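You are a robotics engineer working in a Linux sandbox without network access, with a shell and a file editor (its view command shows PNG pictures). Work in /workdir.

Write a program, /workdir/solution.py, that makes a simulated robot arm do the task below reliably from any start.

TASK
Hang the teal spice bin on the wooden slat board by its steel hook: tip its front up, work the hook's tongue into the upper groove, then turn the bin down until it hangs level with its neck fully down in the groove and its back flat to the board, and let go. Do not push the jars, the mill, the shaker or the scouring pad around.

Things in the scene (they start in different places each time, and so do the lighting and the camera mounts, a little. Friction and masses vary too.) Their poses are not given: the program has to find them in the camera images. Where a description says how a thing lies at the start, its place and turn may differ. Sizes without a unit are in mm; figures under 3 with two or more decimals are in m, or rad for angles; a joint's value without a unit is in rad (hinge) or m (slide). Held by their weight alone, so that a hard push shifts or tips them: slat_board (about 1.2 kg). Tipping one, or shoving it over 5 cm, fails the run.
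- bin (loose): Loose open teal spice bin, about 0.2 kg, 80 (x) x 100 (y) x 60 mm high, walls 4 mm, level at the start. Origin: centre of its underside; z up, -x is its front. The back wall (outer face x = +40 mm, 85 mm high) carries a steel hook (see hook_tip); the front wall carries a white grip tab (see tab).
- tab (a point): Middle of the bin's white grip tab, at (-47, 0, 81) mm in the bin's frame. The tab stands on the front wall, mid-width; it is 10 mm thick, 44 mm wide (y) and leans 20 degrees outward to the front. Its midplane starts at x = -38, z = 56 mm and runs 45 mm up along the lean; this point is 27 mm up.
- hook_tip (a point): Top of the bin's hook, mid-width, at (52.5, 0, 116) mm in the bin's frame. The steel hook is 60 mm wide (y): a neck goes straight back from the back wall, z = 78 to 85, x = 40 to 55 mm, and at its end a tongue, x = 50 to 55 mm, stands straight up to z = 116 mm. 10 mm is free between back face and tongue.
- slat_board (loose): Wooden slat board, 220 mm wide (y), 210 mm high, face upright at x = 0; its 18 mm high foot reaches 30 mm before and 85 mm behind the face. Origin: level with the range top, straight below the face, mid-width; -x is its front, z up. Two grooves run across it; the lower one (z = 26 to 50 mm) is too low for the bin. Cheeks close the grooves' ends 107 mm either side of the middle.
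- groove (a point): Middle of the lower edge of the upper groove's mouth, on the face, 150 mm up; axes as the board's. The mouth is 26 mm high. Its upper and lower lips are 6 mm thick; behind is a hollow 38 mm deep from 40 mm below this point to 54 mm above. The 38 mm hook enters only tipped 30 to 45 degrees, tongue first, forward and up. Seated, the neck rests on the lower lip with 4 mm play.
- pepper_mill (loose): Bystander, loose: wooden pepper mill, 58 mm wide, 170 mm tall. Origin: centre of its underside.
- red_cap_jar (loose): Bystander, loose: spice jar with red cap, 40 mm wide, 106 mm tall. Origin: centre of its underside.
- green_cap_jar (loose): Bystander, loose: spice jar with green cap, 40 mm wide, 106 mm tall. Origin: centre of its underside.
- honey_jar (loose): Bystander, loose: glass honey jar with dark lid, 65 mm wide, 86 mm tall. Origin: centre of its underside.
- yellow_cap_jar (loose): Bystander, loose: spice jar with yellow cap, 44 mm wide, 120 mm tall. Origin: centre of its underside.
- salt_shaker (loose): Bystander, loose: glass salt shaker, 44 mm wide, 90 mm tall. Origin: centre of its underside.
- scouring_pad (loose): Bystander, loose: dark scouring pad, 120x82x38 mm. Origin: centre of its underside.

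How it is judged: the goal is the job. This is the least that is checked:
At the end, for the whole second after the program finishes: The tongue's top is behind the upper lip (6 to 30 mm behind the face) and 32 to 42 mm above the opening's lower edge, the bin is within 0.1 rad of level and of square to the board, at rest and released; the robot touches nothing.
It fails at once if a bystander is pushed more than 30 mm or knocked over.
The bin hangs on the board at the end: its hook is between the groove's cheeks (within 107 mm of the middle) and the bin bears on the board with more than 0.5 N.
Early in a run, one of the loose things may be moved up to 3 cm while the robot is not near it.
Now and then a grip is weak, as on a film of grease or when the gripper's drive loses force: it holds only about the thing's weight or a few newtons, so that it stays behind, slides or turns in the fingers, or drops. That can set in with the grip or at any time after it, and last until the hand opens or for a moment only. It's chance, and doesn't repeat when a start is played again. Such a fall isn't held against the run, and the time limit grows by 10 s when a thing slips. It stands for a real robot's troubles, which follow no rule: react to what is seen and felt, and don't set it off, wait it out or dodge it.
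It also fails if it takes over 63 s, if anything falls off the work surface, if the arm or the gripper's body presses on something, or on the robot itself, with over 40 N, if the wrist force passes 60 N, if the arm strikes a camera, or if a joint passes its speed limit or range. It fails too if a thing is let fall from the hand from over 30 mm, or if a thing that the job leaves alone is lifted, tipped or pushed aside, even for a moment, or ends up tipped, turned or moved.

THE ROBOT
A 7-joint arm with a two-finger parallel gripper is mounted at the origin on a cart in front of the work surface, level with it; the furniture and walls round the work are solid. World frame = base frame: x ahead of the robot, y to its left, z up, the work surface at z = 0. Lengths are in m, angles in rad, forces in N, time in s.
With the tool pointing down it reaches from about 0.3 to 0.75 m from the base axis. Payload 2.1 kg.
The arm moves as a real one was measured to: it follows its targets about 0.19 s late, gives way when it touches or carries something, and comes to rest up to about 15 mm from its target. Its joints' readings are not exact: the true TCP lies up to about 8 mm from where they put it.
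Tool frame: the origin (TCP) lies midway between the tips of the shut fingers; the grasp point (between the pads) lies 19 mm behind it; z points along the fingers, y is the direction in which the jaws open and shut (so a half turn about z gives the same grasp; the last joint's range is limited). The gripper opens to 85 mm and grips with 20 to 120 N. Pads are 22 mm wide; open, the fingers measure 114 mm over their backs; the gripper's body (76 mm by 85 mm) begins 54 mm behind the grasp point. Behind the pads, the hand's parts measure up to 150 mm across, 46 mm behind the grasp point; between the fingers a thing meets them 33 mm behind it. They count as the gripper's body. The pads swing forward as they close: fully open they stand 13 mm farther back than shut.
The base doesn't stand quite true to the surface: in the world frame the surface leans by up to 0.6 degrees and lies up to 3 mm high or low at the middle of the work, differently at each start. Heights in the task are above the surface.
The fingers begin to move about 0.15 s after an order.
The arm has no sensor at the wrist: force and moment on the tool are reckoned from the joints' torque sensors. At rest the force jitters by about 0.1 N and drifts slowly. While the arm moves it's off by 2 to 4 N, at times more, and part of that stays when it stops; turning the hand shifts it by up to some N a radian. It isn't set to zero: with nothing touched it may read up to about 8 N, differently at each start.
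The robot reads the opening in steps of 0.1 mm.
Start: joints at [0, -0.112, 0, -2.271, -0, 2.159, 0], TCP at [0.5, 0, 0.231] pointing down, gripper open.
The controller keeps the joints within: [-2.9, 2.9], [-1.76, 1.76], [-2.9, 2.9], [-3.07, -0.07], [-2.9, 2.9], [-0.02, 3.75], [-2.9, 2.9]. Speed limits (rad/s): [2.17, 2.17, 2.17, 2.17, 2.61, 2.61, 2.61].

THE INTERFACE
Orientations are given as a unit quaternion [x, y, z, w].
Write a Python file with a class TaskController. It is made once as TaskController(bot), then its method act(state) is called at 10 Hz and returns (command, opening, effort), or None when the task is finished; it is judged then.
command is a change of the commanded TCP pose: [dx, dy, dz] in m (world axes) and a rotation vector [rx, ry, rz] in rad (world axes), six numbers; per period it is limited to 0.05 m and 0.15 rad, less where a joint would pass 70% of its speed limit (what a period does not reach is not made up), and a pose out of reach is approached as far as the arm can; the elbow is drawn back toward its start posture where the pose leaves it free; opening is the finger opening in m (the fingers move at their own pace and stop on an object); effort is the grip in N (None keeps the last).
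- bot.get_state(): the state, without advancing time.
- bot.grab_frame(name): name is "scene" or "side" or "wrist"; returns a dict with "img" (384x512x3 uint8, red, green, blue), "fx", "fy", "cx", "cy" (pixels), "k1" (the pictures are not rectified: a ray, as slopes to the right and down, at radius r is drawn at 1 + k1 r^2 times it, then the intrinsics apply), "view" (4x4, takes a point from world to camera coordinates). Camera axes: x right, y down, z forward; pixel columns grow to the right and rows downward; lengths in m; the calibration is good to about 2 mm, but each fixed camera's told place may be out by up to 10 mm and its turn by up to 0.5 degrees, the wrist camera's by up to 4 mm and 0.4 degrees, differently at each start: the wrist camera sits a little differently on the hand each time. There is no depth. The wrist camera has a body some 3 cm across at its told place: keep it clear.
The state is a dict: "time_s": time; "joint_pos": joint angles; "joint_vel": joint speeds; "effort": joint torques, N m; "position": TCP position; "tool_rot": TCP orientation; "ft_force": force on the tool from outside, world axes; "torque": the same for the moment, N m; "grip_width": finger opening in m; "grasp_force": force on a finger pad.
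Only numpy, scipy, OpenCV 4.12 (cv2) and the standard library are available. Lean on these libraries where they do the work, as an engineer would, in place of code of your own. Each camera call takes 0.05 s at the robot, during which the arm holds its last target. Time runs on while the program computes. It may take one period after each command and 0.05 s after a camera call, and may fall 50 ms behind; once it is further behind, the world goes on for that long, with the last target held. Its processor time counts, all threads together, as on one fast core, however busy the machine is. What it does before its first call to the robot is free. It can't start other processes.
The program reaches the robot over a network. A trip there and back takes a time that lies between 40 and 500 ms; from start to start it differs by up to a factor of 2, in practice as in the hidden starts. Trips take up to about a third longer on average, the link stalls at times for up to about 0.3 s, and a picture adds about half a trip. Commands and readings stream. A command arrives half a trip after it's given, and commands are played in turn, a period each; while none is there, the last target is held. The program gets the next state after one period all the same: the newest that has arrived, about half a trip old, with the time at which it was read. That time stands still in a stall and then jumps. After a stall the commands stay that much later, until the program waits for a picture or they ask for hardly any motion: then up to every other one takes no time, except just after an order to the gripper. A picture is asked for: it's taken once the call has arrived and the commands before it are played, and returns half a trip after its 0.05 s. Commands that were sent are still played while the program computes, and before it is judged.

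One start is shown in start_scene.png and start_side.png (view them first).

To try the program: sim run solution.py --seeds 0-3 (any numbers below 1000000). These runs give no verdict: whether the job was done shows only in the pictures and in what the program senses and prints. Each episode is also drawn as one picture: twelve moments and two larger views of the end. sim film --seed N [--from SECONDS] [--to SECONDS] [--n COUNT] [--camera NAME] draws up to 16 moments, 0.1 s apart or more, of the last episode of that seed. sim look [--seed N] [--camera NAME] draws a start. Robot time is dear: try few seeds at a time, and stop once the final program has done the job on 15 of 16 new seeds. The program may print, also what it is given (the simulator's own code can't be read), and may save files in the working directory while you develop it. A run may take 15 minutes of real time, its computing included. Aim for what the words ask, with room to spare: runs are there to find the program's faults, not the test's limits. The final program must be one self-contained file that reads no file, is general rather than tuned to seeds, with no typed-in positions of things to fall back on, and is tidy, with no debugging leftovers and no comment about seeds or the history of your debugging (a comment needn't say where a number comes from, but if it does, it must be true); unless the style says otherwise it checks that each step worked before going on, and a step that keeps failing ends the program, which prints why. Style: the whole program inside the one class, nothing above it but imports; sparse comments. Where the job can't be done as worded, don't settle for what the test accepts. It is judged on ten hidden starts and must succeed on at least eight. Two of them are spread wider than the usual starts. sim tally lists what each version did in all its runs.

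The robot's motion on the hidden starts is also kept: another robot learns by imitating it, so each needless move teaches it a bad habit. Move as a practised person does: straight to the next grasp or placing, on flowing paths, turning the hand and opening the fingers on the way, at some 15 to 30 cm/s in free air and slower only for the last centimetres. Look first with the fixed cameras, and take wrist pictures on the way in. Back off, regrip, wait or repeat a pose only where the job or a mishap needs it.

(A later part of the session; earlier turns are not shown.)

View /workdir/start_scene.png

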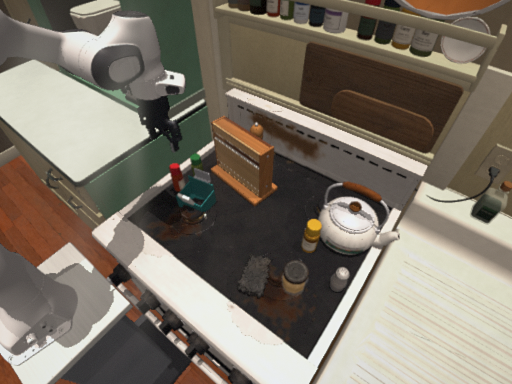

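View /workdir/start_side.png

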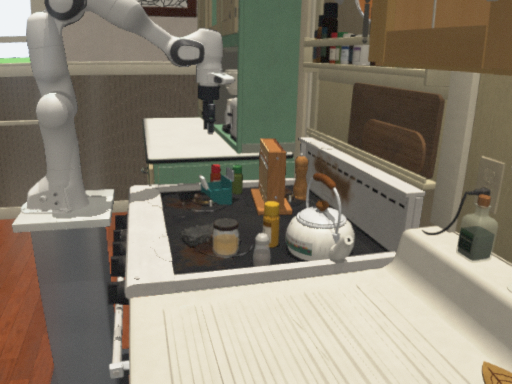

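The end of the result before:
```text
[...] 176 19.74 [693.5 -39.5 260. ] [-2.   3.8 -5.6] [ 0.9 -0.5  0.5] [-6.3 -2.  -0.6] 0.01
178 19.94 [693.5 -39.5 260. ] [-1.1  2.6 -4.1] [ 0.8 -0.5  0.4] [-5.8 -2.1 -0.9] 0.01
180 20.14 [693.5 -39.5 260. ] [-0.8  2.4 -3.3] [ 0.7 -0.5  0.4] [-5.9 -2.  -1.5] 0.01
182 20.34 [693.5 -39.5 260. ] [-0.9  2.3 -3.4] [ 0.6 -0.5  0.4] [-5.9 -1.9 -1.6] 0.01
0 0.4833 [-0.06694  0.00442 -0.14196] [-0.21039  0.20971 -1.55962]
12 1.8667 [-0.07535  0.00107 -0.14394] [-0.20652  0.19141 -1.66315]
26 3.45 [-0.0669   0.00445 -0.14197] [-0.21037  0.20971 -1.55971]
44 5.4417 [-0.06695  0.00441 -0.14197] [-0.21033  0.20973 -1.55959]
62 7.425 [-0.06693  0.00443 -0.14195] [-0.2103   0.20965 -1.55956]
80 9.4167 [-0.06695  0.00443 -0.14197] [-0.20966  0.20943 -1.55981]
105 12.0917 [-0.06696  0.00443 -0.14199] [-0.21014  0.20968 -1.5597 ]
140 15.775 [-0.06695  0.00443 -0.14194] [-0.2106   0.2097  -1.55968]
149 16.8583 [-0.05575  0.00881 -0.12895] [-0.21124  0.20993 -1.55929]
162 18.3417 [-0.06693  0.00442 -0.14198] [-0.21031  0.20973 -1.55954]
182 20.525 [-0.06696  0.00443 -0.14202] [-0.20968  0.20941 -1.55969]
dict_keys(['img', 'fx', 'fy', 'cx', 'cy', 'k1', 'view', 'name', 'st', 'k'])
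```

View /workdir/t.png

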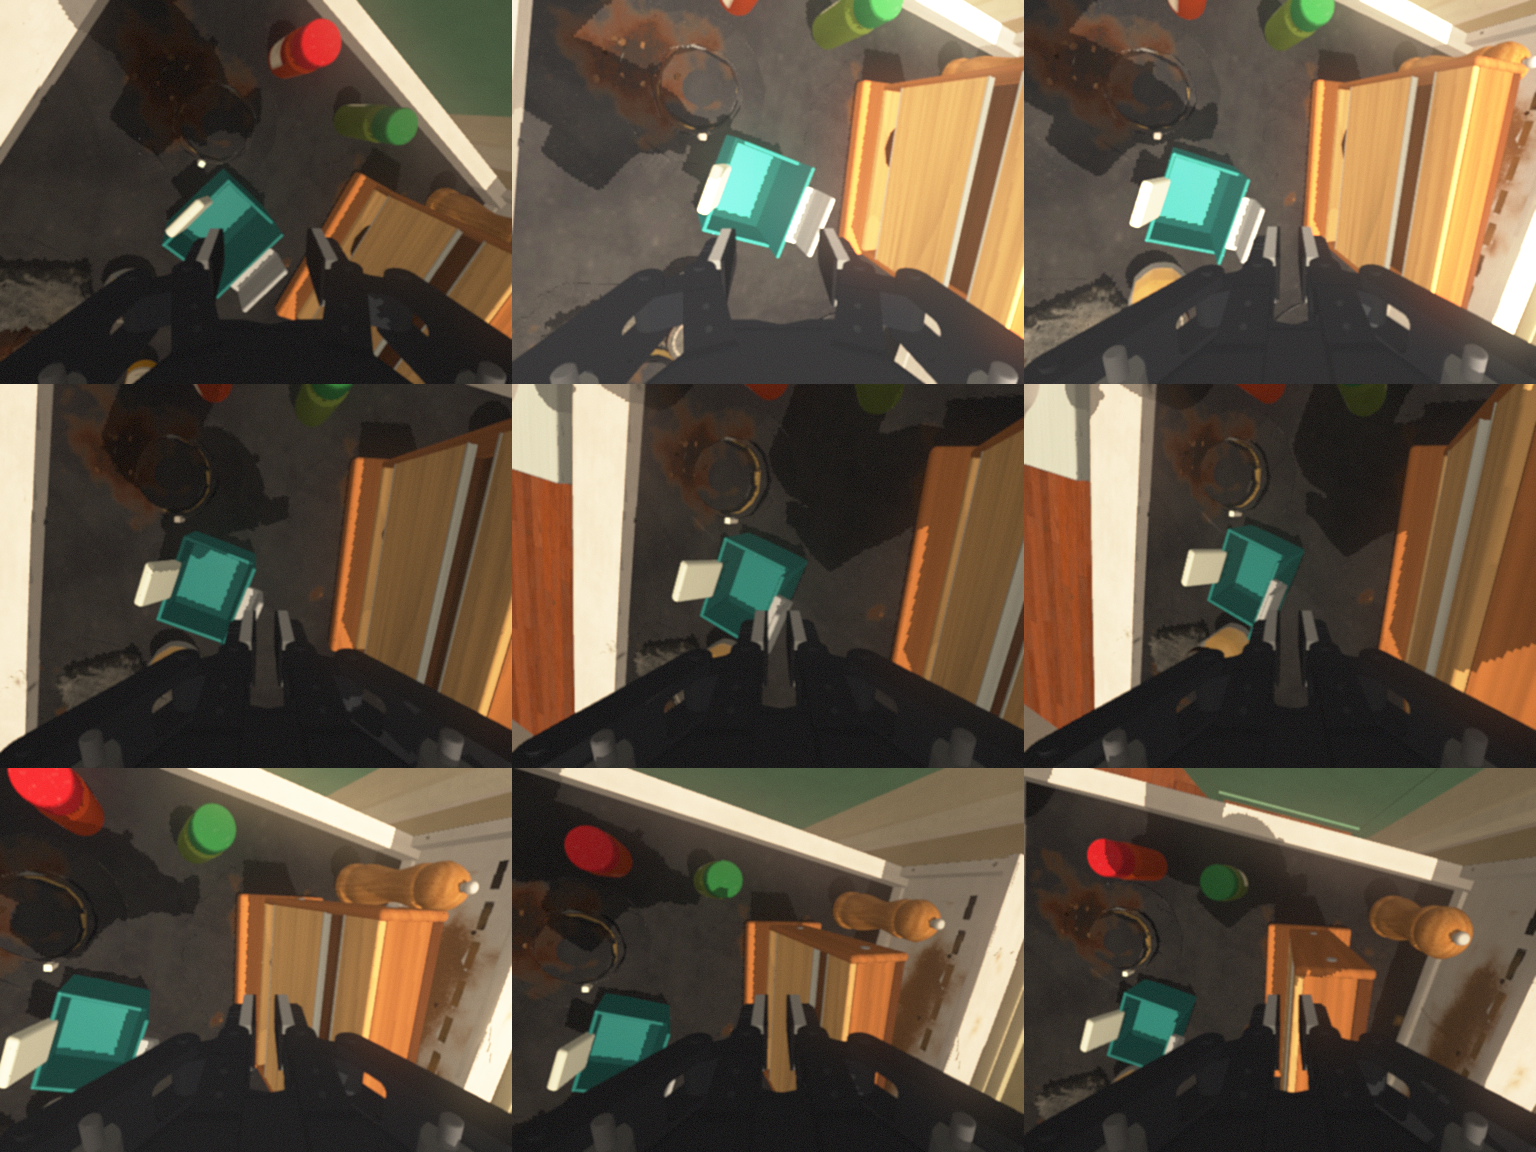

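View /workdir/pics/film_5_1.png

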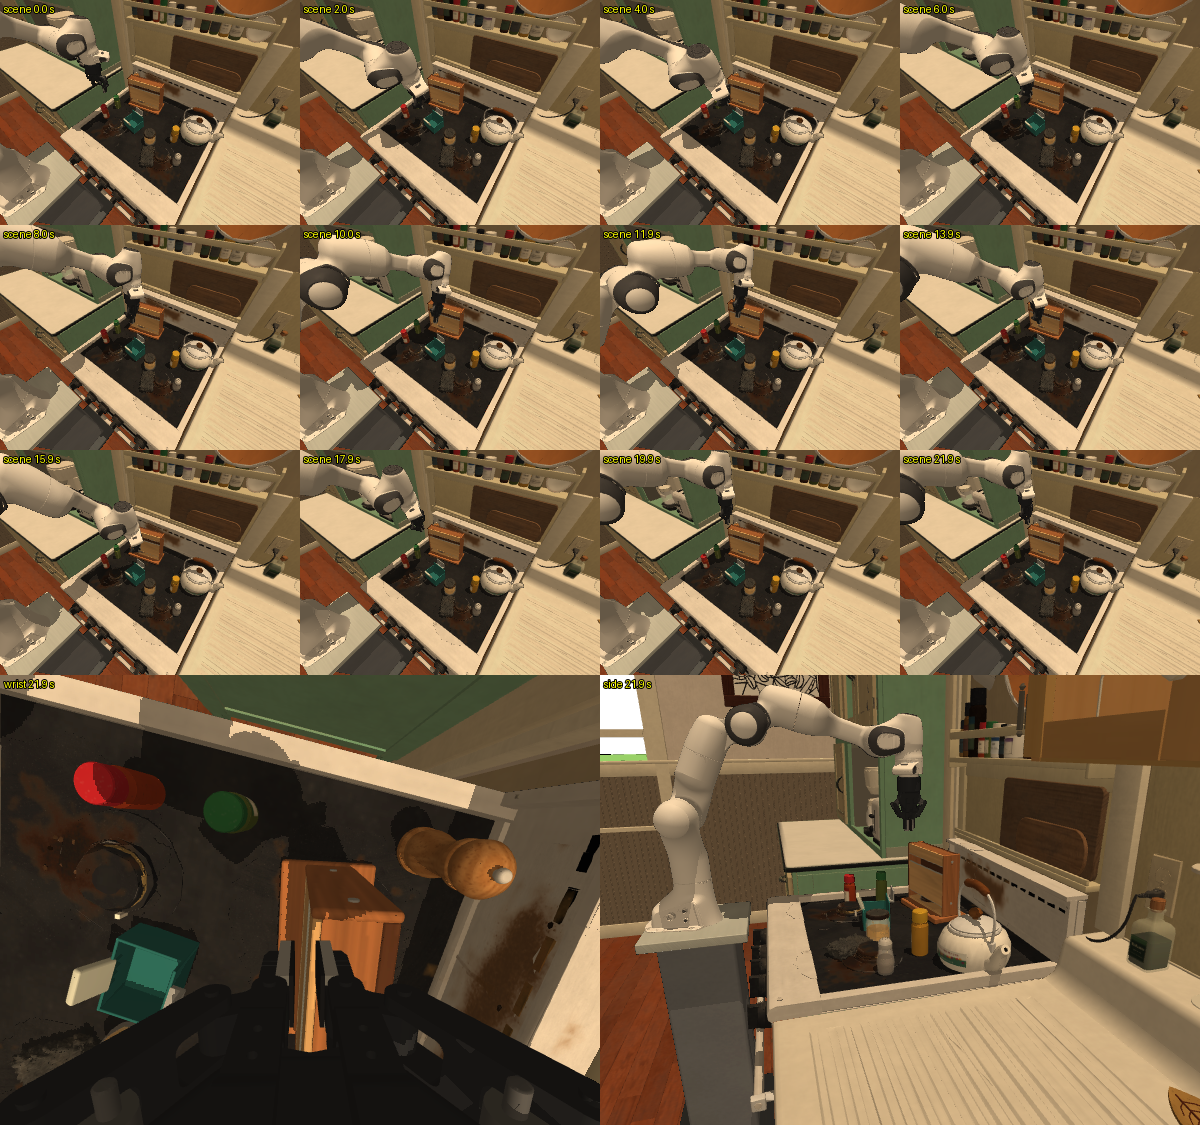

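```bash
cd /workdir; which gcc cc g++ clang; cat > kin.py <<'E'
import numpy as np,pickle,cv2
from scipy.spatial.transform import Rotation as Rot
DH=[(0,.333,0),(0,0,-1),(0,.316,1),(.0825,0,1),(-.0825,.384,-1),(0,0,1),(.088,0,1)]
def fk(q,L=.107,yaw=0,frames=False):
    T=np.eye(4);Z=[];P=[];Ts=[]
    for (a,d,s),t in zip(DH,q):
        c=1-abs(s);ct,st=np.cos(t),np.sin(t)
        T=T@np.array([[ct,-st,0,a],[st*c,ct*c,-s,-s*d],[st*s,ct*s,c,c*d],[0,0,0,1]]);Z.append(T[:3,2]);P.append(T[:3,3]);Ts.append(T)
    T=T.copy();T[:3,3]+=T[:3,2]*L
    Z=np.array(Z);J=np.vstack([np.cross(Z,T[:3,3]-np.array(P)).T,Z.T])
    return (T,J,Ts) if frames else (T,J)
if __name__=='__main__':
    np.set_printoptions(precision=4,suppress=True,linewidth=200)
    log,F,B,N=pickle.load(open('d/probe2_715.pk','rb'))
    for st,c in log[::20]:
        T,J=fk(st['joint_pos'],0);print(T[:3,:3].T@(st['position']-T[:3,3]),(Rot.from_matrix(T[:3,:3]).inv()*Rot.from_quat(st['tool_rot'])).as_rotvec())
    for st,c in log[78:142]:print(round(st['time_s'],2),st['joint_pos'],st['joint_vel'].round(3),st['effort'].round(1))
E
python3 kin.py; python3 -c "
import pickle,cv2,numpy as np
log,F,B,N=pickle.load(open('d/probe2_715.pk','rb'))
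I=[cv2.resize(F[i]['img'][20:300,230:,::-1],None,fx=3,fy=3,interpolation=cv2.INTER_CUBIC) for i in (5,6,9,10)]
cv2.imwrite('t.png',np.vstack([np.hstack(I[:2]),np.hstack(I[2:])]))"
```

View /workdir/t.png

```text
[ 0.     -0.      0.2804] [ 0.  0. -0.]
[-0.     -0.      0.2804] [ 0. -0.  0.]
[-0.     -0.      0.2804] [ 0. -0.  0.]
[-0.     -0.      0.2804] [ 0. -0.  0.]
[-0.     -0.      0.2804] [ 0. -0.  0.]
[-0.     -0.      0.2804] [ 0. -0.  0.]
[-0.     -0.      0.2804] [ 0. -0.  0.]
[-0.     -0.      0.2804] [ 0. -0.  0.]
[-0.     -0.      0.2804] [ 0. -0.  0.]
[-0.     -0.      0.2804] [ 0. -0.  0.]
9.03 [-0.1739  0.6273 -0.0279 -1.3421 -0.1237  1.6293  1.1716] [ 0.014 -0.002 -0.017  0.     0.001 -0.002 -0.   ] [  1.9 -48.6   0.1  24.9  -0.2   1.6  -0.2]
9.12 [-0.1725  0.6273 -0.0294 -1.3421 -0.1237  1.6292  1.1716] [ 0.015 -0.001 -0.014 -0.     0.001  0.001  0.   ] [  1.9 -48.5   0.1  24.9  -0.2   1.5  -0.2]
9.22 [-0.1711  0.6273 -0.0308 -1.3421 -0.1237  1.6291  1.1716] [ 0.013 -0.    -0.015 -0.001  0.    -0.002 -0.001] [  1.8 -48.5   0.1  24.9  -0.2   1.5  -0.1]
9.52 [-0.1684  0.6273 -0.0341 -1.3421 -0.1237  1.6291  1.1717] [ 0.004  0.002 -0.005  0.     0.001  0.001  0.   ] [  1.8 -48.5  -0.1  24.8  -0.1   1.5  -0.1]
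9.62 [-0.1681  0.6273 -0.0345 -1.3421 -0.1237  1.6291  1.1716] [ 0.004  0.    -0.002 -0.     0.001  0.001  0.002] [  1.7 -48.5  -0.1  24.9  -0.1   1.5  -0.1]
9.72 [-0.1677  0.6273 -0.035  -1.3419 -0.1237  1.6289  1.1717] [ 0.006  0.    -0.007  0.007  0.001 -0.009 -0.   ] [  1.8 -48.4  -0.1  25.   -0.    1.5  -0.2]
9.82 [-0.1669  0.6274 -0.0357 -1.3402 -0.1237  1.6268  1.1717] [ 0.011  0.004 -0.007  0.034 -0.    -0.033 -0.001] [  2.1 -48.2   0.1  25.2  -0.    1.6  -0.2]
9.92 [-0.1657  0.6287 -0.0364 -1.3344 -0.1237  1.6221  1.1717] [ 0.013  0.022 -0.006  0.08  -0.001 -0.06  -0.   ] [  2.3 -48.5   0.3  25.4   0.    1.6  -0.2]
10.02 [-0.1642  0.6319 -0.0371 -1.3241 -0.1237  1.6149  1.1716] [ 0.017  0.042 -0.006  0.125  0.001 -0.084  0.001] [  2.6 -48.8   0.5  25.6   0.1   1.6  -0.2]
10.12 [-0.1625  0.6372 -0.0376 -1.3096 -0.1237  1.6056  1.1717] [ 0.017  0.061 -0.005  0.163 -0.001 -0.101  0.   ] [  2.6 -48.6   0.4  25.2   0.2   1.6  -0.1]
10.22 [-0.1606  0.6443 -0.0381 -1.292  -0.1237  1.5948  1.1717] [ 0.017  0.077 -0.003  0.186 -0.002 -0.111 -0.002] [  2.8 -49.    0.5  25.1   0.3   1.4  -0. ]
10.32 [-0.1587  0.6527 -0.0386 -1.2722 -0.1237  1.5831  1.1717] [ 0.02   0.091 -0.003  0.212  0.001 -0.127  0.001] [  2.6 -49.2   0.4  25.2   0.3   1.5  -0.1]
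10.42 [-0.1569  0.6623 -0.039  -1.25   -0.1237  1.57    1.1717] [ 0.018  0.103 -0.004  0.232  0.    -0.137 -0.   ] [  2.6 -49.2   0.4  25.    0.5   1.3  -0.2]
10.52 [-0.1552  0.6729 -0.0394 -1.2262 -0.1237  1.5563  1.1716] [ 0.017  0.109 -0.004  0.245  0.    -0.139  0.   ] [  1.8 -49.1  -0.2  24.7   0.5   1.3  -0.1]
10.62 [-0.1534  0.6839 -0.0399 -1.2016 -0.1237  1.5423  1.1716] [ 0.017  0.112 -0.004  0.246 -0.001 -0.14   0.001] [  1.9 -50.   -0.2  25.    0.5   1.3  -0.1]
10.72 [-0.1518  0.6951 -0.0403 -1.1772 -0.1237  1.5288  1.1717] [ 0.017  0.11  -0.007  0.239 -0.001 -0.134  0.002] [  2.3 -50.1   0.1  24.9   0.6   1.3  -0.1]
10.82 [-0.1503  0.7059 -0.0408 -1.1541 -0.1237  1.5162  1.1716] [ 0.013  0.105 -0.006  0.222 -0.001 -0.121 -0.001] [  2.1 -50.2  -0.1  24.7   0.6   1.2  -0.1]
10.92 [-0.1489  0.7158 -0.0414 -1.1333 -0.1237  1.5052  1.1716] [ 0.011  0.093 -0.005  0.189  0.002 -0.097 -0.001] [  1.8 -50.6  -0.3  24.7   0.6   1.2  -0.1]
11.02 [-0.1478  0.7243 -0.0421 -1.1164 -0.1237  1.4967  1.1716] [ 0.009  0.075 -0.006  0.149  0.001 -0.071  0.   ] [  1.7 -50.9  -0.5  24.7   0.7   1.3  -0.1]
11.12 [-0.1469  0.7306 -0.0427 -1.1044 -0.1237  1.4912  1.1717] [ 0.009  0.049 -0.006  0.095 -0.    -0.042  0.001] [  1.5 -51.2  -0.5  25.    0.6   1.3  -0.1]
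11.22 [-0.1462  0.7345 -0.0435 -1.0975 -0.1237  1.4884  1.1716] [ 0.005  0.032 -0.007  0.048 -0.001 -0.018 -0.   ] [  1.9 -51.1  -0.3  24.9   0.7   1.3  -0.2]
11.32 [-0.1458  0.7368 -0.0442 -1.0942 -0.1237  1.4873  1.1716] [ 0.005  0.016 -0.006  0.021  0.001 -0.008  0.   ] [  2.1 -51.2  -0.2  24.9   0.8   1.3  -0.2]
11.42 [-0.1454  0.7378 -0.0449 -1.0927 -0.1237  1.4869  1.1716] [ 0.004  0.006 -0.007  0.008 -0.001 -0.005 -0.001] [  1.9 -51.1  -0.3  24.9   0.8   1.3  -0.1]
11.52 [-0.145   0.7383 -0.0456 -1.0921 -0.1237  1.4866  1.1716] [ 0.004  0.001 -0.008  0.006  0.001 -0.001  0.001] [  2.  -51.1  -0.3  24.9   0.9   1.3  -0.2]
11.62 [-0.1446  0.7384 -0.0461 -1.0917 -0.1237  1.4865  1.1716] [ 0.004 -0.001 -0.007  0.002  0.001 -0.003 -0.001] [  2.  -51.   -0.3  24.9   0.8   1.2  -0.1]
11.72 [-0.1442  0.7384 -0.0467 -1.0916 -0.1237  1.4864  1.1717] [ 0.004 -0.    -0.004  0.001  0.    -0.    -0.   ] [  2.1 -51.1  -0.3  24.9   0.9   1.3  -0.2]
11.82 [-0.1437  0.7384 -0.0473 -1.0916 -0.1237  1.4864  1.1717] [ 0.004  0.001 -0.006 -0.002  0.001 -0.001  0.   ] [  2.1 -51.2  -0.3  24.9   0.9   1.2  -0.2]
11.92 [-0.1434  0.7384 -0.0478 -1.0916 -0.1237  1.4864  1.1716] [ 0.003  0.001 -0.007  0.001  0.     0.001  0.002] [  2.1 -51.3  -0.3  25.    0.9   1.3  -0.2]
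12.18 [-0.1426  0.7384 -0.049  -1.0916 -0.1236  1.4864  1.1716] [ 0.003 -0.001 -0.001  0.001  0.002  0.     0.   ] [  2.1 -51.1  -0.3  24.9   0.9   1.3  -0.1]
12.29 [-0.1424  0.7384 -0.0491 -1.0916 -0.1237  1.4864  1.1716] [-0.    -0.002  0.001 -0.     0.     0.001  0.001] [  2.1 -51.1  -0.2  24.8   1.    1.4  -0.1]
12.39 [-0.1424  0.7384 -0.0492 -1.0916 -0.1237  1.4863  1.1717] [ 0.     0.     0.001  0.001 -0.001 -0.001 -0.   ] [  2.1 -51.5  -0.2  24.4   1.1   1.7  -0.1]
12.49 [-0.1424  0.7384 -0.0493 -1.0916 -0.1237  1.4864  1.1717] [-0.001 -0.001 -0.001 -0.002 -0.002 -0.001 -0.   ] [  1.8 -51.9  -0.2  23.6   1.3   2.3  -0.2]
12.59 [-0.1424  0.7384 -0.0496 -1.0926 -0.1234  1.4895  1.1716] [ 0.    -0.004 -0.006 -0.045  0.013  0.122 -0.001] [  1.2 -52.5  -0.4  22.6   1.3   2.8  -0.2]
12.69 [-0.1425  0.7345 -0.0507 -1.1057 -0.1205  1.5124  1.1717] [ 0.    -0.079 -0.014 -0.223  0.041  0.321 -0.001] [  0.7 -52.7  -0.4  22.5   1.4   2.8  -0.2]
12.79 [-0.1424  0.7219 -0.0525 -1.1367 -0.1156  1.5508  1.1717] [ 0.    -0.174 -0.02  -0.389  0.059  0.438 -0.   ] [  0.7 -53.1  -0.   23.1   1.5   3.   -0.4]
12.89 [-0.1432  0.7004 -0.054  -1.1816 -0.1091  1.5987  1.1717] [-0.021 -0.254 -0.006 -0.503  0.07   0.515  0.001] [ -0.1 -52.7  -0.5  23.1   1.4   2.9  -0.3]
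12.99 [-0.1462  0.6721 -0.054  -1.2362 -0.1012  1.6537  1.1717] [-0.04  -0.309  0.001 -0.582  0.089  0.579 -0.001] [  0.5 -51.7   0.2  23.    1.6   2.9  -0.3]
13.09 [-0.1508  0.6397 -0.054  -1.2974 -0.0915  1.7143  1.1716] [-0.055 -0.338 -0.002 -0.638  0.104  0.631  0.001] [  0.1 -50.5   0.2  22.9   1.5   3.   -0.5]
13.19 [-0.1565  0.6053 -0.054  -1.3627 -0.0805  1.7795  1.1713] [-0.059 -0.347  0.002 -0.668  0.115  0.671 -0.019] [  1.  -49.4   1.2  23.1   1.6   3.2  -0.7]
13.29 [-0.1627  0.5708 -0.054  -1.4301 -0.068   1.8484  1.1672] [-0.064 -0.343  0.001 -0.679  0.133  0.703 -0.06 ] [  0.1 -48.4   0.8  22.9   1.5   3.2  -0.6]
13.39 [-0.1693  0.5373 -0.054  -1.4979 -0.0539  1.92    1.1594] [-0.066 -0.326 -0.    -0.678  0.15   0.724 -0.096] [  0.4 -47.3   1.5  22.8   1.6   3.2  -0.6]
13.49 [-0.1762  0.5056 -0.0539 -1.5649 -0.0379  1.9932  1.1486] [-0.072 -0.308  0.005 -0.662  0.167  0.738 -0.121] [  0.  -46.4   1.5  22.8   1.6   3.3  -0.6]
13.59 [-0.1845  0.476  -0.0518 -1.6301 -0.0204  2.067   1.1353] [-0.095 -0.283  0.038 -0.64   0.181  0.739 -0.143] [  0.8 -46.7   2.2  23.5   1.6   3.6  -0.6]
13.69 [-0.1949  0.4488 -0.0469 -1.6926 -0.0012  2.1405  1.1196] [-0.11  -0.259  0.059 -0.612  0.204  0.729 -0.171] [  0.3 -45.9   1.9  23.6   1.4   3.7  -0.6]
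13.79 [-0.2066  0.4242 -0.0402 -1.7519  0.0204  2.2127  1.101 ] [-0.119 -0.231  0.073 -0.572  0.23   0.712 -0.201] [  0.3 -46.2   1.8  24.2   1.4   3.9  -0.6]
13.89 [-0.2191  0.4026 -0.0323 -1.8073  0.0445  2.2826  1.0793] [-0.128 -0.201  0.084 -0.532  0.253  0.685 -0.232] [  0.7 -45.4   2.2  24.4   1.3   4.2  -0.7]
13.99 [-0.2322  0.384  -0.0231 -1.8584  0.0712  2.3494  1.0547] [-0.134 -0.169  0.097 -0.489  0.28   0.649 -0.259] [  0.9 -44.4   2.7  23.8   1.3   4.1  -0.7]
14.09 [-0.2458  0.3684 -0.0126 -1.9048  0.1002  2.4121  1.0274] [-0.138 -0.14   0.113 -0.44   0.302  0.602 -0.284] [  0.6 -43.6   2.4  23.7   1.3   4.1  -0.6]
14.19 [-0.26    0.3557 -0.001  -1.946   0.1311  2.4698  0.9979] [-0.142 -0.113  0.122 -0.386  0.316  0.549 -0.303] [  0.6 -43.1   2.7  23.4   1.2   4.1  -0.6]
14.29 [-0.2743  0.3457  0.0118 -1.982   0.1629  2.5217  0.9672] [-0.144 -0.088  0.13  -0.332  0.319  0.487 -0.311] [  1.1 -42.8   3.2  23.7   1.1   4.2  -0.8]
14.38 [-0.2873  0.3387  0.024  -2.01    0.1918  2.5633  0.9391] [-0.137 -0.067  0.136 -0.284  0.31   0.422 -0.3  ] [  1.5 -42.9   3.7  24.    0.9   4.3  -0.8]
14.49 [-0.3019  0.3325  0.0385 -2.0373  0.2237  2.6046  0.9078] [-0.13  -0.049  0.13  -0.222  0.276  0.338 -0.273] [  1.4 -42.7   3.7  24.    0.8   4.4  -0.7]
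14.59 [-0.3141  0.3285  0.0508 -2.0566  0.2487  2.6342  0.8828] [-0.113 -0.034  0.112 -0.166  0.222  0.253 -0.222] [  0.8 -42.5   3.1  23.7   0.8   4.3  -0.7]
14.69 [-0.324   0.3256  0.061  -2.0706  0.2672  2.6552  0.8639] [-0.085 -0.023  0.087 -0.11   0.146  0.163 -0.153] [  0.8 -42.2   3.3  23.5   0.7   4.3  -0.7]
14.79 [-0.3307  0.3236  0.0679 -2.079   0.2775  2.6671  0.8529] [-0.049 -0.017  0.05  -0.058  0.062  0.077 -0.071] [  1.  -42.1   3.5  23.4   0.7   4.3  -0.7]
14.89 [-0.3342  0.322   0.0715 -2.0829  0.2807  2.6716  0.8491] [-0.02  -0.011  0.026 -0.023  0.011  0.022 -0.013] [  0.7 -42.    3.4  23.2   0.7   4.3  -0.7]
14.99 [-0.3358  0.3209  0.0735 -2.0842  0.281   2.6727  0.8487] [-0.012 -0.01   0.016 -0.007  0.     0.003  0.   ] [  0.8 -41.9   3.5  23.2   0.7   4.3  -0.7]
15.09 [-0.3368  0.3202  0.0748 -2.0844  0.281   2.6728  0.8487] [-0.009 -0.007  0.013 -0.001 -0.002  0.001  0.001] [  1.  -42.    3.7  23.2   0.7   4.3  -0.8]
15.19 [-0.3376  0.3198  0.0759 -2.0845  0.281   2.6728  0.8487] [-0.009 -0.001  0.011 -0.002  0.001  0.002 -0.003] [  1.2 -42.    3.9  23.3   0.6   4.3  -0.7]
15.28 [-0.3384  0.3198  0.0767 -2.0846  0.281   2.6729  0.8487] [-0.01  -0.     0.01   0.001 -0.001  0.    -0.001] [  1.1 -42.2   3.9  23.4   0.6   4.4  -0.7]
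15.39 [-0.3394  0.3198  0.0778 -2.0847  0.281   2.673   0.8486] [-0.008 -0.     0.01  -0.003  0.     0.002 -0.001] [  1.1 -42.2   3.9  23.4   0.6   4.4  -0.7]
15.49 [-0.3404  0.3198  0.0786 -2.0849  0.281   2.6731  0.8486] [-0.009  0.001  0.009  0.002  0.    -0.002 -0.   ] [  1.2 -42.2   3.9  23.4   0.6   4.4  -0.8]
15.53 [-0.3407  0.3198  0.079  -2.0849  0.281   2.6732  0.8487] [-0.009 -0.002  0.009  0.001 -0.     0.002  0.001] [  1.1 -42.2   3.9  23.4   0.5   4.3  -0.7]
15.88 [-0.3433  0.3198  0.0816 -2.085   0.281   2.6734  0.8487] [-0.003  0.     0.003 -0.    -0.001 -0.     0.001] [  1.2 -42.3   4.   23.5   0.5   4.4  -0.8]
which: no gcc in (/usr/local/sbin:/usr/local/bin:/usr/sbin:/usr/bin:/sbin:/bin)
which: no cc in (/usr/local/sbin:/usr/local/bin:/usr/sbin:/usr/bin:/sbin:/bin)
which: no g++ in (/usr/local/sbin:/usr/local/bin:/usr/sbin:/usr/bin:/sbin:/bin)
which: no clang in (/usr/local/sbin:/usr/local/bin:/usr/sbin:/usr/bin:/sbin:/bin)
```

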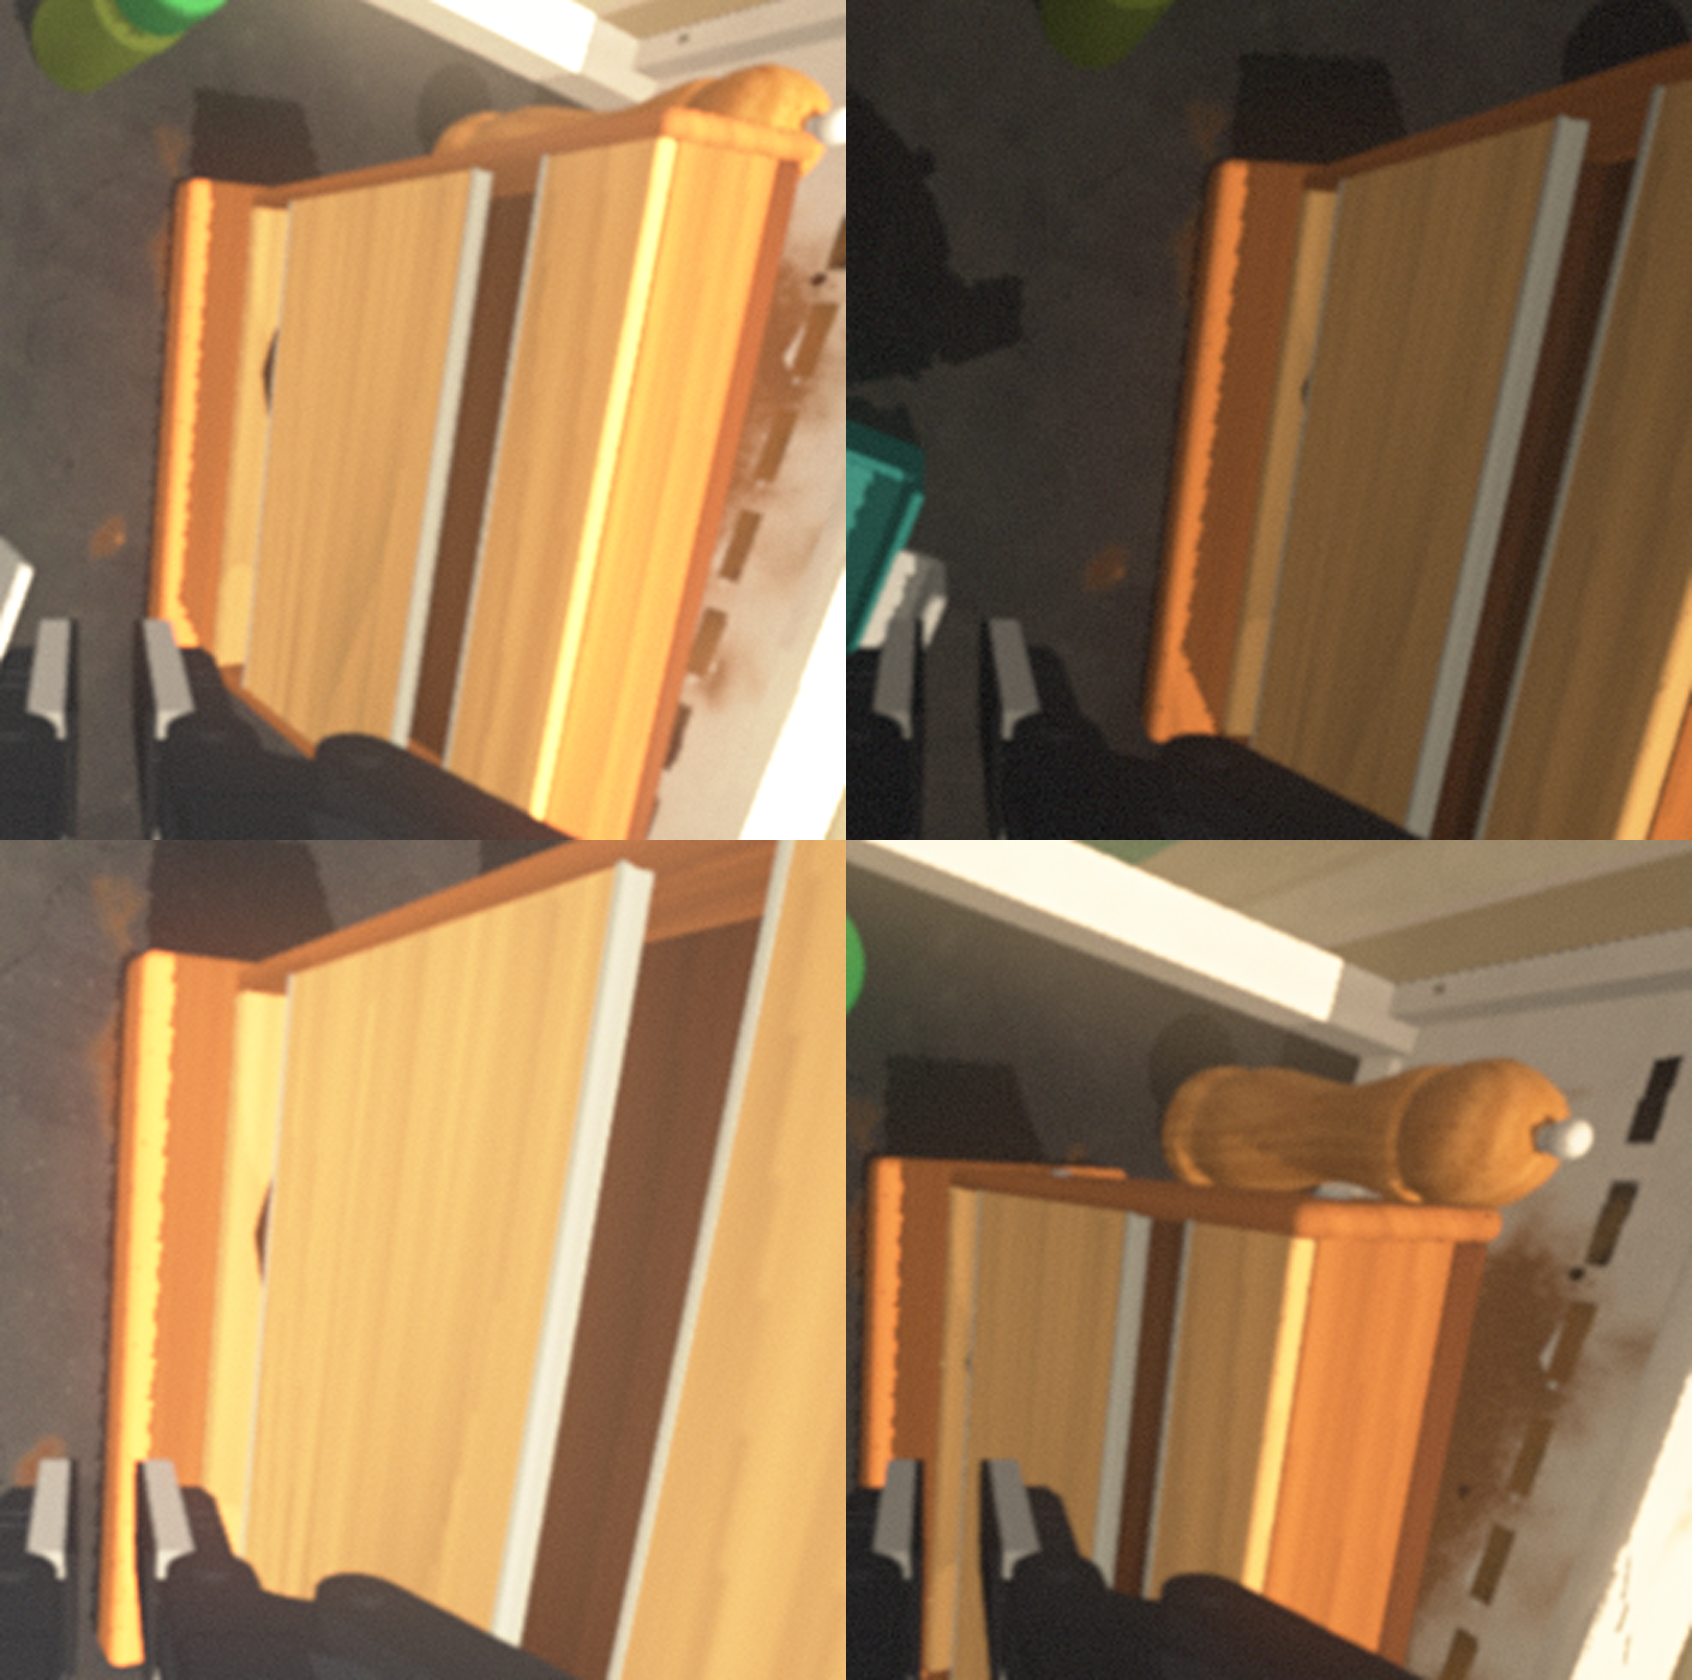

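```bash
cd /workdir; cat > dyn.py <<'E'
from kin import *
from scipy.optimize import least_squares
np.set_printoptions(precision=3,suppress=True,linewidth=200)
L=.2804;Q0=np.array([0,-.112,0,-2.271,0,2.159,0])
LK=[(4.97,(0.004,.002,-.048),(.7,.7,.009)),(.647,(-.003,-.029,.003),(.008,.028,.026)),(3.23,(.0275,.039,-.0665),(.037,.036,.011)),(3.59,(-.053,.104,.027),(.026,.02,.028)),(1.226,(-.012,.041,-.038),(.036,.029,.009)),(1.667,(.06,-.014,-.01),(.002,.004,.005)),(1.75,(.004,-.002,.125),(.02,.018,.006))]
def mass(q):
    T,J,Ts=fk(q,L,frames=True);M=np.zeros((7,7));Z=np.array([t[:3,2] for t in Ts]);P=np.array([t[:3,3] for t in Ts]);g=np.zeros(7)
    for i,(m,c,I) in enumerate(LK):
        R=Ts[i][:3,:3];p=R@c+P[i];Jv=np.cross(Z,p-P).T;Jw=Z.T.copy();Jv[:,i+1:]=0;Jw[:,i+1:]=0
        M+=m*Jv.T@Jv+Jw.T@R@np.diag(I)@R.T@Jw;g+=Jv[2]*m*9.81
    return M,J,g
def diff(A,B): return np.r_[A[:3,3]-B[:3,3],cv2.Rodrigues(A[:3,:3]@B[:3,:3].T)[0].ravel()]
def ikstep(q,C,al):
    T,J=fk(q,L);q=q+al*(np.eye(7)-np.linalg.pinv(J)@J)@(Q0-q)
    for i in range(3):
        T,J=fk(q,L);q=q+np.linalg.pinv(J)@diff(C,T)
    return q
def prep(log,al,load=None):
    t=np.array([s['time_s'] for s,c in log]);q=np.array([s['joint_pos'] for s,c in log]);qd=[q[0]]
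    for s,c in log[:-1]: qd.append(ikstep(qd[-1],c,al))
    ts=np.arange(0,t[-1]+.02,.02);qs=np.array([np.interp(ts,t,q[:,j]) for j in range(7)]).T
    return dict(t=t,q=q,qd=np.array(qd),ts=ts,MJ=[mass(x) for x in qs],J=np.array([fk(x,L)[1] for x in q]),eff=np.array([s['effort']-mass(s['joint_pos'])[2] for s,c in log]))
def step(q,v,qd,M,J,P,dt,ext=0,fr=None):
    Kq,Kd,F,b,arm=[P[:,7*i:7*i+7] for i in range(5)];kx=np.repeat(P[:,35:37],3,1);kd=np.repeat(P[:,37:39],3,1);I=np.eye(7)
    K=Kq[:,:,None]*I+np.einsum('ai,na,aj->nij',J,kx,J);D=Kd[:,:,None]*I+np.einsum('ai,na,aj->nij',J,kd,J);M=M+arm[:,:,None]*I
    sp=np.einsum('nij,nj->ni',K,qd-q)
    A=M/dt+D+K*dt*.5;r=np.einsum('nij,nj->ni',M,v)/dt+sp+b+ext;v=v.copy()
    for it in range(8):
        for j in range(7):
            x=r[:,j]-(A[:,j]*v).sum(1)+A[:,j,j]*v[:,j];v[:,j]=np.sign(x)*np.maximum(abs(x)-F[:,j],0)/A[:,j,j]
    return q+v*dt,v,sp-np.einsum('nij,nj->ni',D+K*dt*.5,v)
def simu(d,P):
    q=np.tile(d['q'][0],(len(P),1));v=q*0;O=[];E=[];dq=np.diff(d['qd'],axis=0);tc=d['t'][1:]-.1
    for t,(M,J,g) in zip(d['ts'],d['MJ']):
        O.append(q);qd=d['qd'][0]+np.clip((t+.01-tc[None]-P[:,39:40])/.1,0,1)@dq
        q,v,e=step(q,v,qd,M,J,P,.02);E.append(e)
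    O=np.array(O);i=np.minimum((d['t']/.02).astype(int),len(O)-2);f=(d['t']/.02-i)[:,None,None]
    e=O[i]*(1-f)+O[i+1]*f-d['q'][:,None];ee=np.array(E)[i]-d['eff'][:,None];ee-=ee.mean(0)
    return np.concatenate([np.einsum('tij,tnj->tni',d['J'],e)*[1e3,1e3,1e3,200,200,200],e*30,ee*.7],2).transpose(1,0,2)
P0=np.r_[40,30,50,25,35,25,10, 4,6,5,5,3,2,1, [1]*4,.8,.4,.3, [0]*7,[.1]*7,400,15,37,2,.05]
SC=np.r_[P0[:21],[.5]*7,[.2]*7,P0[35:]]
if __name__=='__main__':
    log=pickle.load(open('d/probe2_715.pk','rb'))[0]
    best=[]
    for al in(0,.01,.02,.03,.05,.1,.2):
        d=prep(log,al);best.append((np.abs(d['qd']-d['q'])[:,[0,2]].mean(),al))
    print(best);d=prep(log,min(best)[1])
    f=lambda x:np.r_[simu(d,(P0+x*SC)[None]).ravel(),x*2]
    def jac(x):
        R=simu(d,P0+np.vstack([x,x+.01*np.eye(40)])*SC).reshape(41,-1);return np.vstack([((R[1:]-R[0])/.01).T,np.eye(40)*2])
    r=least_squares(f,np.zeros(40),jac,bounds=(np.where(P0>0,-P0/SC,-9),9),max_nfev=30,loss='soft_l1');P=P0+r.x*SC
    print(P[:35].reshape(5,7),P[35:]);print(simu(d,P[None])[0].std(0));np.save('P.npy',P)
E
time python3 dyn.py
```

```text
[(np.float64(0.07036084680940016), 0), (np.float64(0.1125560147663193), 0.01), (np.float64(0.12963741202373422), 0.02), (np.float64(0.13752066595810994), 0.03), (np.float64(0.1442140440165433), 0.05), (np.float64(0.1494231931603164), 0.1), (np.float64(0.15265057648236297), 0.2)]
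[[16.422 37.138  0.    35.219  9.194 31.926  2.812]
 [ 0.     6.13   0.     8.172  0.     1.543  0.536]
 [ 0.629  1.329  0.218  0.573  0.423  1.054  0.19 ]
 [-0.407  1.183  0.455 -0.636 -0.257 -0.224  0.098]
 [ 0.307  0.     0.031  0.307  0.     0.001  0.014]] [464.124  15.867  43.308   2.032   0.165]
[1.127 2.397 1.279 1.218 0.729 0.808 0.693 0.076 0.737 0.112 0.335 0.132 0.268 0.451 0.535 0.811 0.695 0.356 0.304 0.097]

real	0m31.268s
user	0m40.779s
sys	0m0.115s
```

```bash
cd /workdir; cat > t3.py <<'E'
from dyn import *
log=pickle.load(open('d/probe2_715.pk','rb'))[0]
D=[prep(log,a) for a in (0,.002,.005,.05)]
for i in range(0,len(log),6):
    q=D[0]['q'][i];J=fk(q,L)[1];n=np.linalg.svd(J)[2][-1];n*=np.sign(n[2]);print(i,q[[0,2,4]],round(n@(Q0-q),3),[round(float(n@(d['qd'][i]-q)),3) for d in D],n)
E
python3 t3.py
```

```text
0 [0. 0. 0.] -0.0 [0.0, 0.0, 0.0, 0.0] [-0.709 -0.     0.696  0.     0.089 -0.    -0.067]
6 [-0.022 -0.022  0.019] 0.003 [0.004, 0.004, 0.004, 0.004] [-0.709  0.002  0.696  0.     0.091 -0.001 -0.069]
12 [-0.149 -0.113  0.188] -0.012 [-0.014, -0.014, -0.014, -0.013] [-0.703  0.009  0.698  0.004  0.111 -0.013 -0.08 ]
18 [-0.234 -0.144  0.334] -0.042 [-0.044, -0.044, -0.044, -0.042] [-0.702  0.009  0.702  0.006  0.098 -0.018 -0.069]
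24 [-0.24  -0.144  0.341] -0.047 [-0.048, -0.048, -0.048, -0.047] [-0.702  0.009  0.702  0.006  0.094 -0.017 -0.066]
30 [-0.255 -0.125  0.342] -0.07 [-0.072, -0.071, -0.071, -0.07] [-0.702  0.008  0.702  0.006  0.094 -0.017 -0.066]
36 [-0.255 -0.082  0.322] -0.11 [-0.098, -0.098, -0.099, -0.101] [-0.707  0.003  0.704  0.003  0.048 -0.009 -0.033]
42 [-0.262 -0.074  0.32 ] -0.124 [-0.109, -0.109, -0.109, -0.115] [-0.708  0.002  0.705  0.002  0.035 -0.006 -0.024]
48 [-0.271 -0.062  0.28 ] -0.14 [-0.13, -0.13, -0.131, -0.141] [-0.708  0.001  0.706  0.001  0.025 -0.004 -0.017]
54 [-0.253 -0.026  0.029] -0.264 [-0.154, -0.156, -0.158, -0.19] [-0.675 -0.004  0.71  -0.001 -0.167  0.003  0.113]
60 [-0.251 -0.026  0.019] -0.278 [-0.155, -0.158, -0.162, -0.212] [-0.666 -0.004  0.71  -0.001 -0.192  0.003  0.128]
66 [-0.25  -0.023 -0.001] -0.288 [-0.161, -0.166, -0.172, -0.234] [-0.663 -0.004  0.711  0.    -0.196 -0.     0.131]
72 [-0.179 -0.021 -0.119] -0.394 [-0.155, -0.161, -0.17, -0.253] [-0.551 -0.004  0.723  0.008 -0.356 -0.032  0.212]
78 [-0.174 -0.028 -0.124] -0.396 [-0.15, -0.159, -0.172, -0.272] [-0.528 -0.007  0.726  0.009 -0.382 -0.034  0.218]
84 [-0.167 -0.036 -0.124] -0.385 [-0.14, -0.151, -0.167, -0.276] [-0.527 -0.009  0.726  0.009 -0.382 -0.034  0.218]
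90 [-0.157 -0.039 -0.124] -0.377 [-0.131, -0.144, -0.162, -0.273] [-0.504 -0.01   0.733  0.009 -0.4   -0.034  0.217]
96 [-0.148 -0.042 -0.124] -0.369 [-0.126, -0.141, -0.161, -0.27] [-0.465 -0.01   0.741  0.01  -0.433 -0.034  0.215]
102 [-0.145 -0.046 -0.124] -0.363 [-0.122, -0.139, -0.161, -0.268] [-0.457 -0.012  0.741  0.01  -0.441 -0.034  0.214]
108 [-0.142 -0.049 -0.124] -0.359 [-0.121, -0.141, -0.166, -0.272] [-0.457 -0.013  0.741  0.01  -0.441 -0.034  0.214]
114 [-0.146 -0.054 -0.101] -0.341 [-0.117, -0.141, -0.171, -0.285] [-0.496 -0.015  0.727  0.008 -0.421 -0.028  0.218]
120 [-0.184 -0.052 -0.02 ] -0.317 [-0.106, -0.133, -0.167, -0.287] [-0.585 -0.014  0.694  0.001 -0.36  -0.005  0.215]
126 [-0.26  -0.001  0.131] -0.351 [-0.119, -0.15, -0.187, -0.314] [-0.622 -0.002  0.656 -0.009 -0.357  0.026  0.233]
132 [-0.331  0.068  0.277] -0.39 [-0.133, -0.167, -0.208, -0.343] [-0.62   0.009  0.626 -0.02  -0.388  0.05   0.263]
138 [-0.339  0.078  0.281] -0.401 [-0.143, -0.179, -0.223, -0.363] [-0.621  0.011  0.626 -0.02  -0.387  0.051  0.263]
144 [-0.343  0.085  0.281] -0.408 [-0.145, -0.184, -0.229, -0.37] [-0.624  0.012  0.629 -0.02  -0.381  0.05   0.259]
150 [-0.256  0.11   0.224] -0.304 [-0.139, -0.18, -0.228, -0.359] [-0.7    0.005  0.706 -0.004 -0.089  0.011  0.061]
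156 [-0.232  0.11   0.206] -0.257 [-0.126, -0.169, -0.217, -0.32] [-0.705  0.002  0.708 -0.001 -0.028  0.003  0.019]
162 [-0.224  0.103  0.206] -0.247 [-0.116, -0.159, -0.207, -0.289] [-0.706  0.001  0.708 -0.001 -0.027  0.003  0.019]
168 [-0.197  0.092  0.119] -0.247 [-0.1, -0.144, -0.191, -0.266] [-0.7    0.004  0.71  -0.001 -0.065  0.005  0.044]
174 [-0.12   0.075 -0.012] -0.371 [-0.059, -0.105, -0.153, -0.251] [-0.59   0.018  0.723  0.001 -0.312 -0.003  0.18 ]
180 [-0.105  0.06  -0.015] -0.362 [-0.041, -0.089, -0.141, -0.258] [-0.57   0.015  0.724  0.001 -0.339 -0.003  0.188]
```

```bash
cd /workdir; sed -i 's/@(Q0-q)$/@((Q0-q)*[0,1,1,1,1,1,0])/' dyn.py; export OMP_NUM_THREADS=1; time python3 dyn.py
```

```text
[(np.float64(0.07036084680940016), 0), (np.float64(0.03916720725685033), 0.01), (np.float64(0.028572510077812762), 0.02), (np.float64(0.0226365989949346), 0.03), (np.float64(0.018406262251066955), 0.05), (np.float64(0.029999983710694202), 0.1), (np.float64(0.0440126666349985), 0.2)]
[[ 93.728  42.957 102.733  20.202  45.088  32.239   0.956]
 [  6.047   7.951  11.498   5.133   5.16    3.075   0.13 ]
 [  0.626   1.069   0.932   0.416   1.17    0.89    0.039]
 [  0.031   0.962   0.437  -0.445  -0.394  -0.135   0.012]
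 [  0.11    0.      0.099   0.234   0.      0.      0.008]] [267.481   2.301  28.479   0.331   0.147]
[0.806 1.034 0.915 0.691 0.593 0.368 0.27  0.067 0.314 0.111 0.147 0.098 0.138 0.385 0.543 0.434 0.714 0.274 0.224 0.148]

real	0m33.447s
user	0m33.306s
sys	0m0.104s
```

```bash
cd /workdir; export OMP_NUM_THREADS=1; sed -i 's/\*\[0,1,1,1,1,1,0\])/*W)/; s/^L=.2804;/W=np.array([0,1,1,1,1,1,0.]);L=.2804;/' dyn.py; cat > t3.py <<'E'
from dyn import *
log=pickle.load(open('d/probe2_715.pk','rb'))[0]
q=np.array([s['joint_pos'] for s,c in log]);N=np.array([np.linalg.svd(fk(x,L)[1])[2][-1] for x in q])
def f(w):
    W[:]=w;qd=[q[0]]
    for s,c in log[:-1]: qd.append(ikstep(qd[-1],c,1))
    return np.r_[((np.array(qd)[:-3]-q[3:])*N[3:]).sum(1),w*.1]
r=least_squares(f,W*.05,max_nfev=10);print(r.x,r.fun.std())
E
python3 t3.py
```

```text
[-0.002 -0.044  0.05  -0.054  0.036  0.001  0.004] 0.008481004855919542
```

```bash
cd /workdir; export OMP_NUM_THREADS=1; sed -i 's/^W=np.array(\[0,1,1,1,1,1,0.\])/W=np.array([0,0,1,0,.8,0,0.])/; s/(0,.01,.02,.03,.05,.1,.2)/(.03,.04,.05,.06)/' dyn.py; python3 dyn.py
```

```text
[(np.float64(0.024067125704460044), 0.03), (np.float64(0.019916422641679435), 0.04), (np.float64(0.01790833186497291), 0.05), (np.float64(0.018899104373427823), 0.06)]
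[[ 95.81   43.215 151.414  19.724  40.636  31.746   0.961]
 [  7.077   7.947  19.278   5.021   4.748   2.966   0.133]
 [  0.571   1.068   0.91    0.407   1.035   0.878   0.04 ]
 [  0.399   0.967  -0.11   -0.446  -0.354  -0.133   0.012]
 [  0.148   0.      0.113   0.219   0.      0.      0.009]] [269.827   2.604  28.96    0.376   0.148]
[0.827 0.983 0.904 0.738 0.597 0.407 0.401 0.067 0.446 0.112 0.185 0.098 0.145 0.402 0.544 0.474 0.715 0.29  0.218 0.148]
```

```bash
cd /workdir; export OMP_NUM_THREADS=1; cp P.npy P_tcp.npy; sed -i 's/T,J,Ts=fk(q,L,frames=True)/T,J,Ts=fk(q,.107,frames=True)/' dyn.py; python3 dyn.py
```

```text
[(np.float64(0.024067125704460044), 0.03), (np.float64(0.019916422641679435), 0.04), (np.float64(0.01790833186497291), 0.05), (np.float64(0.018899104373427823), 0.06)]
[[50.593 28.814 63.537 29.556 27.448 19.424  8.534]
 [ 7.11   6.619  8.017  6.44   2.654  1.417  1.044]
 [ 0.781  1.051  0.812  0.651  0.756  0.644  0.325]
 [ 0.514  1.107  0.168 -0.6   -0.349 -0.161  0.123]
 [ 0.379  0.038  0.107  0.18   0.003  0.     0.067]] [389.53   19.35   34.314   2.674   0.159]
[0.676 0.481 0.355 0.528 0.506 0.293 0.413 0.047 0.446 0.078 0.147 0.097 0.096 0.347 0.539 0.461 0.704 0.272 0.153 0.081]
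```

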